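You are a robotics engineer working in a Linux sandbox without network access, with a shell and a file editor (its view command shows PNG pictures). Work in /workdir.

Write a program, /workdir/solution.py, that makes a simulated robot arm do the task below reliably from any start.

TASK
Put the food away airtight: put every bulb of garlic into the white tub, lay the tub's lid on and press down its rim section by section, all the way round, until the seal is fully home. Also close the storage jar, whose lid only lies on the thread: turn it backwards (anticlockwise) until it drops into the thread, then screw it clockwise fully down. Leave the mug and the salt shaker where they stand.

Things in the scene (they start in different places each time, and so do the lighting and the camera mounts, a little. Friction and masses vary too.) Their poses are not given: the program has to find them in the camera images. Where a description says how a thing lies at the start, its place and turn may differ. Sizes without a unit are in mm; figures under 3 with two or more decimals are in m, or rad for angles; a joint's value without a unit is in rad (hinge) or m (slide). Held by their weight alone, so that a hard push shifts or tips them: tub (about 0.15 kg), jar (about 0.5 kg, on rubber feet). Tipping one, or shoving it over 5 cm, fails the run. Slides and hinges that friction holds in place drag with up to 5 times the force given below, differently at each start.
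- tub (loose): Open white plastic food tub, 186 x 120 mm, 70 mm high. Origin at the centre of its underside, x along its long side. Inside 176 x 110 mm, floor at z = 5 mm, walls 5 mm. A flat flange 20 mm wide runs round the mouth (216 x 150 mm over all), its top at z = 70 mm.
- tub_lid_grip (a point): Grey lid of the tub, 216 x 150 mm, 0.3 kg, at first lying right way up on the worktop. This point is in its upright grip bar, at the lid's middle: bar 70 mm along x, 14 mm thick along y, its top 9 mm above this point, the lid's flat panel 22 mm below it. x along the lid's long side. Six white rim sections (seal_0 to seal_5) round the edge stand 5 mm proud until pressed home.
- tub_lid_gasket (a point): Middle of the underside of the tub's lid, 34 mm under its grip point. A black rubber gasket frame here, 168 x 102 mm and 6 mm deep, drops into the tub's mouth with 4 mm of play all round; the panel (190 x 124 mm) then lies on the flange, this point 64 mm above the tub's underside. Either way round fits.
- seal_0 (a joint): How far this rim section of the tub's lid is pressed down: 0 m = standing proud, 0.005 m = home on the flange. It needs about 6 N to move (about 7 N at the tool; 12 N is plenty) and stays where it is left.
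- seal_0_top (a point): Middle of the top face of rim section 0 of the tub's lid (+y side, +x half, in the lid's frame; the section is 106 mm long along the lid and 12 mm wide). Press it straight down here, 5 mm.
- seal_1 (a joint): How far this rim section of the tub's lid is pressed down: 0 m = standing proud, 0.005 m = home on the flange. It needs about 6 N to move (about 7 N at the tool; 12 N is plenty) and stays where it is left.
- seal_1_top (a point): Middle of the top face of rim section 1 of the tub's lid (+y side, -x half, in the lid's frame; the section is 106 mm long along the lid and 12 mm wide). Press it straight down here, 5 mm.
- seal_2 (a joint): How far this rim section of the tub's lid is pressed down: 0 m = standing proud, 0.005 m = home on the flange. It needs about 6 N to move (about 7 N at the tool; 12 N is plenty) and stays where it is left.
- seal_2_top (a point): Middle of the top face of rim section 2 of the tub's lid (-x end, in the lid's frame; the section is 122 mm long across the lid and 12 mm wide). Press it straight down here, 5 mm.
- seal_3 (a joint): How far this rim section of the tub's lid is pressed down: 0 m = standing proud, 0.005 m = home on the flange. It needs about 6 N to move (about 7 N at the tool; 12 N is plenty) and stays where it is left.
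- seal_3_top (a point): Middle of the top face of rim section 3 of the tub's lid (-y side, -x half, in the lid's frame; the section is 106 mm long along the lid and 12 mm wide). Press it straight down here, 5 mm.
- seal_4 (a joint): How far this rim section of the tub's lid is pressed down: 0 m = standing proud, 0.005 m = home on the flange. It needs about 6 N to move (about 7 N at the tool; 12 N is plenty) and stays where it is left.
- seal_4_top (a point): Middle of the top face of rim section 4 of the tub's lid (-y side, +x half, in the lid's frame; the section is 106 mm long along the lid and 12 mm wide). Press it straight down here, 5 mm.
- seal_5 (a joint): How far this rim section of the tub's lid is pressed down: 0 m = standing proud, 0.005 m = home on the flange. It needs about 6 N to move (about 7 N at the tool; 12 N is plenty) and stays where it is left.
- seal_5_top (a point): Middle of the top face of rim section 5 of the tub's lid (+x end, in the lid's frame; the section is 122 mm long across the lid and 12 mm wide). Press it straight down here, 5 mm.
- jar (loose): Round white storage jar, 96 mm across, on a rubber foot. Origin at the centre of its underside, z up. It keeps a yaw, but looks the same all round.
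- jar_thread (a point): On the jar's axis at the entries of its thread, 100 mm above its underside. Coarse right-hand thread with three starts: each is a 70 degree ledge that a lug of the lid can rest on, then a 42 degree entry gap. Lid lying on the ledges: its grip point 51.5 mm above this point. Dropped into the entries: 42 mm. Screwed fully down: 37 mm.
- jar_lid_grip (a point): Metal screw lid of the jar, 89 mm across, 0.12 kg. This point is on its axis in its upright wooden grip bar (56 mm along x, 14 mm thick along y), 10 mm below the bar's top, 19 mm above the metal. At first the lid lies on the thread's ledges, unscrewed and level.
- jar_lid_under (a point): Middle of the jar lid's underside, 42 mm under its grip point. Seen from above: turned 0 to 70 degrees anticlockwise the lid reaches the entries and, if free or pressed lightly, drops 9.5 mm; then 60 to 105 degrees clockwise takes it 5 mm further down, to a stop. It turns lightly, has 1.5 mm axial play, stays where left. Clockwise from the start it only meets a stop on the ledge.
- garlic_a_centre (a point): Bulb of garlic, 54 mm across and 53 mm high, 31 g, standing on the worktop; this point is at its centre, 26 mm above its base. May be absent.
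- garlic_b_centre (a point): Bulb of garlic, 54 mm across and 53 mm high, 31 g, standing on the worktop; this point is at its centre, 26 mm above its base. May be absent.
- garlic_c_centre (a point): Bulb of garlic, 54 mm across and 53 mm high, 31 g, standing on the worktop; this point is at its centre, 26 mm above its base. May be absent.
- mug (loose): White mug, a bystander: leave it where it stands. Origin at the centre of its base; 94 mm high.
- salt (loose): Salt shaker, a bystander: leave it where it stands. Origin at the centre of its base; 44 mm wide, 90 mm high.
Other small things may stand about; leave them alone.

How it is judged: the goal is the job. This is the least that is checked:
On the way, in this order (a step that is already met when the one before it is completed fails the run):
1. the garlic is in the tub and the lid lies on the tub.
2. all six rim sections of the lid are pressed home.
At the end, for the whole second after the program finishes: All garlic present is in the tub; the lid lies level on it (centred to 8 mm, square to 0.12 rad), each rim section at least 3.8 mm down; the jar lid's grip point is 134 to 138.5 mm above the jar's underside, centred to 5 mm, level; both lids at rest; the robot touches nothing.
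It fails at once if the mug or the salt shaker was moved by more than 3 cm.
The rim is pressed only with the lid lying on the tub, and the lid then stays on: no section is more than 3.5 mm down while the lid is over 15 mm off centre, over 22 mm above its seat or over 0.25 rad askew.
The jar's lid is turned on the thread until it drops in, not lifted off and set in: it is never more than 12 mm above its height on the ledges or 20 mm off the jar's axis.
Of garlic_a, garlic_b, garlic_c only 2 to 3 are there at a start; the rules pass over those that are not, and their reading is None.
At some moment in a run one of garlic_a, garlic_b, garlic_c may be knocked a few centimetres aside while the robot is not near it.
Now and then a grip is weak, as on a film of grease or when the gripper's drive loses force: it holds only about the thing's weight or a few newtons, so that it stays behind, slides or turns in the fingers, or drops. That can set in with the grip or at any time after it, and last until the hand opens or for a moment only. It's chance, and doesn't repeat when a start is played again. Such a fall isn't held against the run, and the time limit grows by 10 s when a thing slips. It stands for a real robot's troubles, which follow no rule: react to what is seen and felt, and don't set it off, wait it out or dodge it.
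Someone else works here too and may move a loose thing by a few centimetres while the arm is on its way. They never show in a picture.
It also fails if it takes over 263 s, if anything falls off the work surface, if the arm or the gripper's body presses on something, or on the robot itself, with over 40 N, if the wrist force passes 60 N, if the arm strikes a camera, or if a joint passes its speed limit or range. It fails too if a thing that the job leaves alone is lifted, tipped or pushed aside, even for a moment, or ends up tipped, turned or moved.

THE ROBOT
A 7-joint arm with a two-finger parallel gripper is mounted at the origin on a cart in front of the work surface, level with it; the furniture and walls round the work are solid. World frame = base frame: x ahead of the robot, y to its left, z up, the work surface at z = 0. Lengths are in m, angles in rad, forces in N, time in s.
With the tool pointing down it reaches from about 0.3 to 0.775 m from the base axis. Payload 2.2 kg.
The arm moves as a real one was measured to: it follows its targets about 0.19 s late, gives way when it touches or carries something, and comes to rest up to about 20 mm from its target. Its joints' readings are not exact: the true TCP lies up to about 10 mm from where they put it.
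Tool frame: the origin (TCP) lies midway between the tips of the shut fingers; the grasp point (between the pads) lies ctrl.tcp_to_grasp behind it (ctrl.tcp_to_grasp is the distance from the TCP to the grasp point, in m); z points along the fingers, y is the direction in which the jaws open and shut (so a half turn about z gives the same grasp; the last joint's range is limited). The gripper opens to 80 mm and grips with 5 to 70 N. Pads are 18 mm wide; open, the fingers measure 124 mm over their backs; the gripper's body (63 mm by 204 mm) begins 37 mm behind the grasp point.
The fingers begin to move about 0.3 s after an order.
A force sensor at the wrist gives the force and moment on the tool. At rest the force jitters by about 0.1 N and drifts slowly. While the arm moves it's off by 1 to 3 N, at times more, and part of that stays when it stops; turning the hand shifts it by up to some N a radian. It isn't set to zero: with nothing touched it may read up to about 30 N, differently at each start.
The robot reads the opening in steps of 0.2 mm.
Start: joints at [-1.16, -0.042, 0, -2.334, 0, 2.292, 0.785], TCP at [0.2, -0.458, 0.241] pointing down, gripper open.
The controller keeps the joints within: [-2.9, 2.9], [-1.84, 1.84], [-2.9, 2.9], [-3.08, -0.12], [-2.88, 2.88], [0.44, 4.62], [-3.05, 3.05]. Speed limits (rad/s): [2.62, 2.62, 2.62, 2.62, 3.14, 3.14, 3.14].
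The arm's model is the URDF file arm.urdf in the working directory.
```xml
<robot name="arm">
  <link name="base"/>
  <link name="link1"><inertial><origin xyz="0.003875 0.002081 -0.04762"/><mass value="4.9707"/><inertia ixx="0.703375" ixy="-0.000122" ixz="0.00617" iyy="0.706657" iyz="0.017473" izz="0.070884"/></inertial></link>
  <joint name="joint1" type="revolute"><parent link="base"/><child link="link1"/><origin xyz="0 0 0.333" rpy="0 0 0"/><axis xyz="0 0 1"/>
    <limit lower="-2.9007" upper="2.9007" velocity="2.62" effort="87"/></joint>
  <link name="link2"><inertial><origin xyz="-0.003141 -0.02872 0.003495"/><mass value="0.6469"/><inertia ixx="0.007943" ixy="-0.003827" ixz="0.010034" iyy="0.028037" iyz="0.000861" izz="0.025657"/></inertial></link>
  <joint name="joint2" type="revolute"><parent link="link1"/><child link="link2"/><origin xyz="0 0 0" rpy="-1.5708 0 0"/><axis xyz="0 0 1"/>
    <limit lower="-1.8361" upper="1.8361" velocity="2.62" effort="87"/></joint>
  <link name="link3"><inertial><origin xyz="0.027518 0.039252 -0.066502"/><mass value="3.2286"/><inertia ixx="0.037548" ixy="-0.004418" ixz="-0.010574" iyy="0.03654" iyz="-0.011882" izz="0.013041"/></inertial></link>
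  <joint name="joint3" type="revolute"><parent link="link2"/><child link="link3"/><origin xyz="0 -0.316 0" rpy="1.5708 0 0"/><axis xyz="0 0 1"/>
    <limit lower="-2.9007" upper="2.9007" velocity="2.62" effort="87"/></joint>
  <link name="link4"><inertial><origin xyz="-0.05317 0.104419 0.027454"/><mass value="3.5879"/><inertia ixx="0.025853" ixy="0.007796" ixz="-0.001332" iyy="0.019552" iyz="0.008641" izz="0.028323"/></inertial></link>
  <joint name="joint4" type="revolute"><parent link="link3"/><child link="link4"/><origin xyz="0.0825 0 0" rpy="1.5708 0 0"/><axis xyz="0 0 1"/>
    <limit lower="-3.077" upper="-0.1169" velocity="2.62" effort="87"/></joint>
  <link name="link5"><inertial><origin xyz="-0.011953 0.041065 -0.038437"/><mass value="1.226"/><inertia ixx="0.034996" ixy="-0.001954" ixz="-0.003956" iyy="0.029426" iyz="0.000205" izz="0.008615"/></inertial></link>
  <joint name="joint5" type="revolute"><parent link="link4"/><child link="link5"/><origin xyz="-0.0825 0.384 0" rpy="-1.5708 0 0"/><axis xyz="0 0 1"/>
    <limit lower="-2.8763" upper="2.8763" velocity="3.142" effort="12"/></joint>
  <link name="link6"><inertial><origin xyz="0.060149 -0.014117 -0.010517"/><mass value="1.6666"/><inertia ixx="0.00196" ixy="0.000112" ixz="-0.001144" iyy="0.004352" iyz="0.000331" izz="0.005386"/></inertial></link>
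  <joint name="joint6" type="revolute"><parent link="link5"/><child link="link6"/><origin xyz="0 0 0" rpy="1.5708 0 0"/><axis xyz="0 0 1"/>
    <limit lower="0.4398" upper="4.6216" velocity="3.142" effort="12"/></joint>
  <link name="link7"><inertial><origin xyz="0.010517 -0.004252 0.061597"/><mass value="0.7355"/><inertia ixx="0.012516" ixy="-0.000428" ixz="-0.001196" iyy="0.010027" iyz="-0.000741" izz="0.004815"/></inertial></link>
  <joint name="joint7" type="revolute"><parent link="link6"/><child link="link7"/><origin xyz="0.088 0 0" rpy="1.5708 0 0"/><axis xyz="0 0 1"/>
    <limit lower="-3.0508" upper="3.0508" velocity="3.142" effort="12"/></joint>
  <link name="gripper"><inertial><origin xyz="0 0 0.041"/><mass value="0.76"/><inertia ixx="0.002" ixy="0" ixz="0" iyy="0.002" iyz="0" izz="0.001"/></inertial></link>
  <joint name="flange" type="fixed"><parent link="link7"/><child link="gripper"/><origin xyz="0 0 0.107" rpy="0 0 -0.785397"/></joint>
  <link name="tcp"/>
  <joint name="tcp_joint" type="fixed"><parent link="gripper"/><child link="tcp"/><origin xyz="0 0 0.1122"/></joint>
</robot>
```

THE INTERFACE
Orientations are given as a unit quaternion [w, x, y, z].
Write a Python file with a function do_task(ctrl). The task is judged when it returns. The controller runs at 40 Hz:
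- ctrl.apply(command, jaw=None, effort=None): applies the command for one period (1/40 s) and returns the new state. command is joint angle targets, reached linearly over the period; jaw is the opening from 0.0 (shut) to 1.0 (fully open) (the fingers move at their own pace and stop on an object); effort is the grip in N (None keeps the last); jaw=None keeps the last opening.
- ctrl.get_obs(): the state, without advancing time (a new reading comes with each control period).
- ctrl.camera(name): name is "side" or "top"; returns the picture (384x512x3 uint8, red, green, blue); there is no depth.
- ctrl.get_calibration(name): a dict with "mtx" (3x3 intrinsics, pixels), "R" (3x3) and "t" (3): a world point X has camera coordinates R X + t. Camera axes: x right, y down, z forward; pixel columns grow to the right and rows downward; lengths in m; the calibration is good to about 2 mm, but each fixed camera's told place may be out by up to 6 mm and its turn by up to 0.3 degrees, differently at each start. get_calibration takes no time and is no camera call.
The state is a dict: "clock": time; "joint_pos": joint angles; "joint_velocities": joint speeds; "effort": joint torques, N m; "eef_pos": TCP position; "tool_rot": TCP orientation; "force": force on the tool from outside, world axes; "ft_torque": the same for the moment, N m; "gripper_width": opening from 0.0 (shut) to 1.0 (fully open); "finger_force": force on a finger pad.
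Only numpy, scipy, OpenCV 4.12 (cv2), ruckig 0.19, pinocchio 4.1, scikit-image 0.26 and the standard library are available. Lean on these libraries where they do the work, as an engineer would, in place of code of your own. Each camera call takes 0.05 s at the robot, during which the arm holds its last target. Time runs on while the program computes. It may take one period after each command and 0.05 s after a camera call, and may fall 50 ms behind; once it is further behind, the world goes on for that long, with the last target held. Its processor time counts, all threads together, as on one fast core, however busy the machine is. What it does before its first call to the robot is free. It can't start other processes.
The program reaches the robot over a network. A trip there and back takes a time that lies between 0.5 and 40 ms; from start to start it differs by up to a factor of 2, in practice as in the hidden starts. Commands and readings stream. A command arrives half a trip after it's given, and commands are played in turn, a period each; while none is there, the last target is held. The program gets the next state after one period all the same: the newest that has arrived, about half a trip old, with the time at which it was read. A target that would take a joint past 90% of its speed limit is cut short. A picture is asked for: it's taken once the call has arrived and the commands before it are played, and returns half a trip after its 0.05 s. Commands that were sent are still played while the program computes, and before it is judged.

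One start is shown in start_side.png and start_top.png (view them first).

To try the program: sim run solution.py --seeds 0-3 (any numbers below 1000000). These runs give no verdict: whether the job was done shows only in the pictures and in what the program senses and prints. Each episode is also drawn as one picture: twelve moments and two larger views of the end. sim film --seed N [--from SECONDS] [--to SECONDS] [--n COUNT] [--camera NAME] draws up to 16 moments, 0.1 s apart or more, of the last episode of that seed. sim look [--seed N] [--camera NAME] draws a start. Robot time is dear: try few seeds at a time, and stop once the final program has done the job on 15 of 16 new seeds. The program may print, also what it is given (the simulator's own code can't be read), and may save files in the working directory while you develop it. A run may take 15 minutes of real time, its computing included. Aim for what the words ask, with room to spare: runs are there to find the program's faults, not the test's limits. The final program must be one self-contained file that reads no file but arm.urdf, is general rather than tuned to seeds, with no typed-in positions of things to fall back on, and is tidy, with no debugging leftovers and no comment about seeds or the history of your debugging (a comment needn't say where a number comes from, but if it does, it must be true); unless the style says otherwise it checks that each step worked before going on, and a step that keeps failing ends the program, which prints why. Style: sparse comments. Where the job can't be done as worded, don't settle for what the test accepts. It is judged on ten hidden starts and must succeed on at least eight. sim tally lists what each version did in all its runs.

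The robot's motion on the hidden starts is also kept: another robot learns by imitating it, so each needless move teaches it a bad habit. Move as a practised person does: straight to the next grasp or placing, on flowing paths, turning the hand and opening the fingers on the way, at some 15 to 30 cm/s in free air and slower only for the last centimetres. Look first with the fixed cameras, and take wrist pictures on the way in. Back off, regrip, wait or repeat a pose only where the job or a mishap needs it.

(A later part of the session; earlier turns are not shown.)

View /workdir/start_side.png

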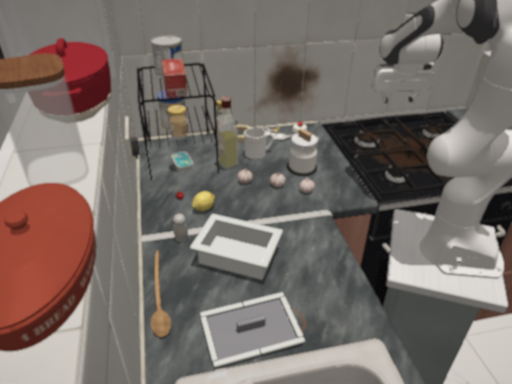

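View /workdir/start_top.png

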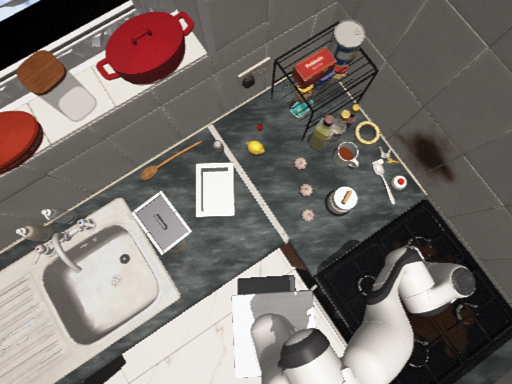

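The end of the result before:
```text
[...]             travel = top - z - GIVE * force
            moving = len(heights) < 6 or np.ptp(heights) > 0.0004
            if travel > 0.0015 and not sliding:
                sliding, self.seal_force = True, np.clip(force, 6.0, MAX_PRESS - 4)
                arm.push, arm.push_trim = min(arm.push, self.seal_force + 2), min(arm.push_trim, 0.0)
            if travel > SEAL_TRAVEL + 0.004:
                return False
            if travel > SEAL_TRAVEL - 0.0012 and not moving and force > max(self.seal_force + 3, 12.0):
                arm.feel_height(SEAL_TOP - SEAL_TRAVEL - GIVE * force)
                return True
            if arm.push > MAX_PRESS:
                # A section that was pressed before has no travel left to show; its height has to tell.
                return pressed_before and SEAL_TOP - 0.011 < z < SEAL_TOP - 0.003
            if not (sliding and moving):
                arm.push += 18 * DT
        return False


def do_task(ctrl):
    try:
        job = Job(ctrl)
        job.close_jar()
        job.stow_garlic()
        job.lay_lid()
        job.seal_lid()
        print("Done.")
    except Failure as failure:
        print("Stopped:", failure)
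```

```bash
cd /workdir && sim film --seed 102 --from 25 --to 33 --n 16 --camera side; sim film --seed 100 --from 19 --to 31 --n 16 --camera top; sed -n '/def look_from_aside/,/def screw_down/p' solution.py
```

```text
picture: /workdir/pics/part_2_102.png
picture: /workdir/pics/part_3_100.png
    def look_from_aside(self, xy, side):
        """Swings the arm out of the top camera's line to xy, to the left (1) or right (-1), and takes pictures."""
        arm = self.arm
        arm.load = 0.0
        self.rise(0.21, 0.17)
        bearing = np.arctan2(xy[1], xy[0]) + (0.6 if side > 0 else -0.75)
        spot = 0.42 * np.array([np.cos(bearing), np.sin(bearing)])
        arm.aim_plane(spot, self.nearest_yaw(spot, arm.plane.goal[2]))
        arm.run(lambda: arm.plane.time_left == 0)
        self.scene.shoot(self.scene.side, self.scene.top)

    # Jar

    def close_jar(self):
        arm, scene = self.arm, self.scene
        untouched = True
        for attempt in range(ATTEMPTS):
            if attempt:
                arm.aim_height(arm.position[2])
                self.release(0.06)
                self.look_from_aside(scene.jar, -1)
                scene.locate_jar()
            if self.grip_jar_lid(untouched):
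                self.find_thread(entered=untouched and scene.jar_metal < JAR_METAL)
                untouched = False
                if self.screw_down():
                    arm.aim_height(arm.height.pos[0])
                    self.release(JAW_SPAN)
                    self.rise(0.175, 0.14)
                    return
        raise Failure("the jar's lid would not screw down")

    def grip_jar_lid(self, untouched):
        arm, scene = self.arm, self.scene
        xy = scene.jar[:2]
        # The half turn of the hand that leaves the wrist room for the turns to come.
        middle = 0.15 if scene.jar_metal == JAR_METAL else -0.55
        yaw = scene.jar[3] + np.pi * np.round((wrist_angle(xy, scene.jar[3]) - middle) / np.pi)
        arm.set_jaws(0.042)
        if not (self.approach(lambda: (xy, yaw), scene.jar_is_in_place, scene.jar_metal + 0.037, early_look=False)
                and self.touch(scene.jar_metal, 0.009 + JAR_METAL - scene.jar_metal, 0.02)):
            return False
        if untouched:
            # The lid is on the ledges or in the entries; a clear height by touch outweighs the picture.
            scene.jar_metal = min((JAR_METAL, JAR_METAL - JAR_DROP),
                                  key=lambda z: abs(z - arm.position[2]) + 0.5 * abs(z - scene.jar_metal))
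            arm.feel_height(scene.jar_metal)
        arm.aim_height(arm.position[2] + HOVER)
        arm.set_jaws(0.0, 35)
        scene.shoot(scene.top)
        scene.update_hand()
        return self.await_bar()

    def twist(self, angle, done, speed):
        """Turns the jar's lid until done(angle turned), gripping afresh if it slips or the wrist runs out of travel."""
        arm, turned = self.arm, 0.0
        xy = arm.plane.goal[:2]

        def slipped():
            return arm.width > BAR + 0.004

        for _ in range(ATTEMPTS):
            start, wrist = arm.yaw, arm.obs["joint_pos"][6]
            way = np.clip(angle - turned, wrist - WRIST_LIMIT, wrist + WRIST_LIMIT)
            arm.aim_plane(xy, start + way, turn=speed)
            while arm.plane.time_left > 0 and not slipped():
                arm.step()
                if done(abs(turned + arm.yaw - start)):
                    arm.halt()
                    return True
            if way == angle - turned and not slipped():
                return False
            turned += arm.yaw - start
            arm.halt()
            if slipped():
                turned -= 0.3 * np.sign(angle)
                self.release(0.04)
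            else:
                self.release(JAW_SPAN)
                arm.aim_height(arm.position[2] + 0.005)
                arm.run(lambda: arm.width > 0.07, 1.0)
                arm.aim_plane(xy, arm.yaw - np.pi * np.sign(angle))
                arm.run(lambda: arm.plane.time_left == 0)
                self.touch(arm.position[2] - 0.005, 0.006, 0.012)
            arm.set_jaws(0.0)
            self.await_bar()
            arm.zero[5] += arm.wrench[5]
        return False

    def find_thread(self, entered):
        """Turns the lid backwards until it drops, or, if it already sits in the entries, until it meets their end."""
        arm = self.arm
        start, drags, heights = arm.height.goal[0] - HOVER, [], deque(maxlen=7)
        arm.zero[5] += arm.wrench[5]
        arm.push = 3.0

        def found(turned):
            if turned > 0.05:
                drags.append(abs(arm.wrench[5]))
            at_stop = len(drags) > 6 and min(drags[-3:]) > min(np.median(drags[:-3]) + 0.07, 0.3)
            return start - arm.position[2] > 0.0025 or entered and (at_stop or turned > 0.75)

        def settled():
            heights.append(arm.position[2])
            falling = 0.0025 < start - heights[-1] < JAR_DROP - 0.004
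            return len(heights) == 7 and np.ptp(heights) < 0.0003 and not falling

        self.twist(1.45, found, 0.8)
        arm.run(settled, 1.5)

    def screw_down(self):
```

View /workdir/pics/part_2_102.png

View /workdir/pics/part_3_100.png

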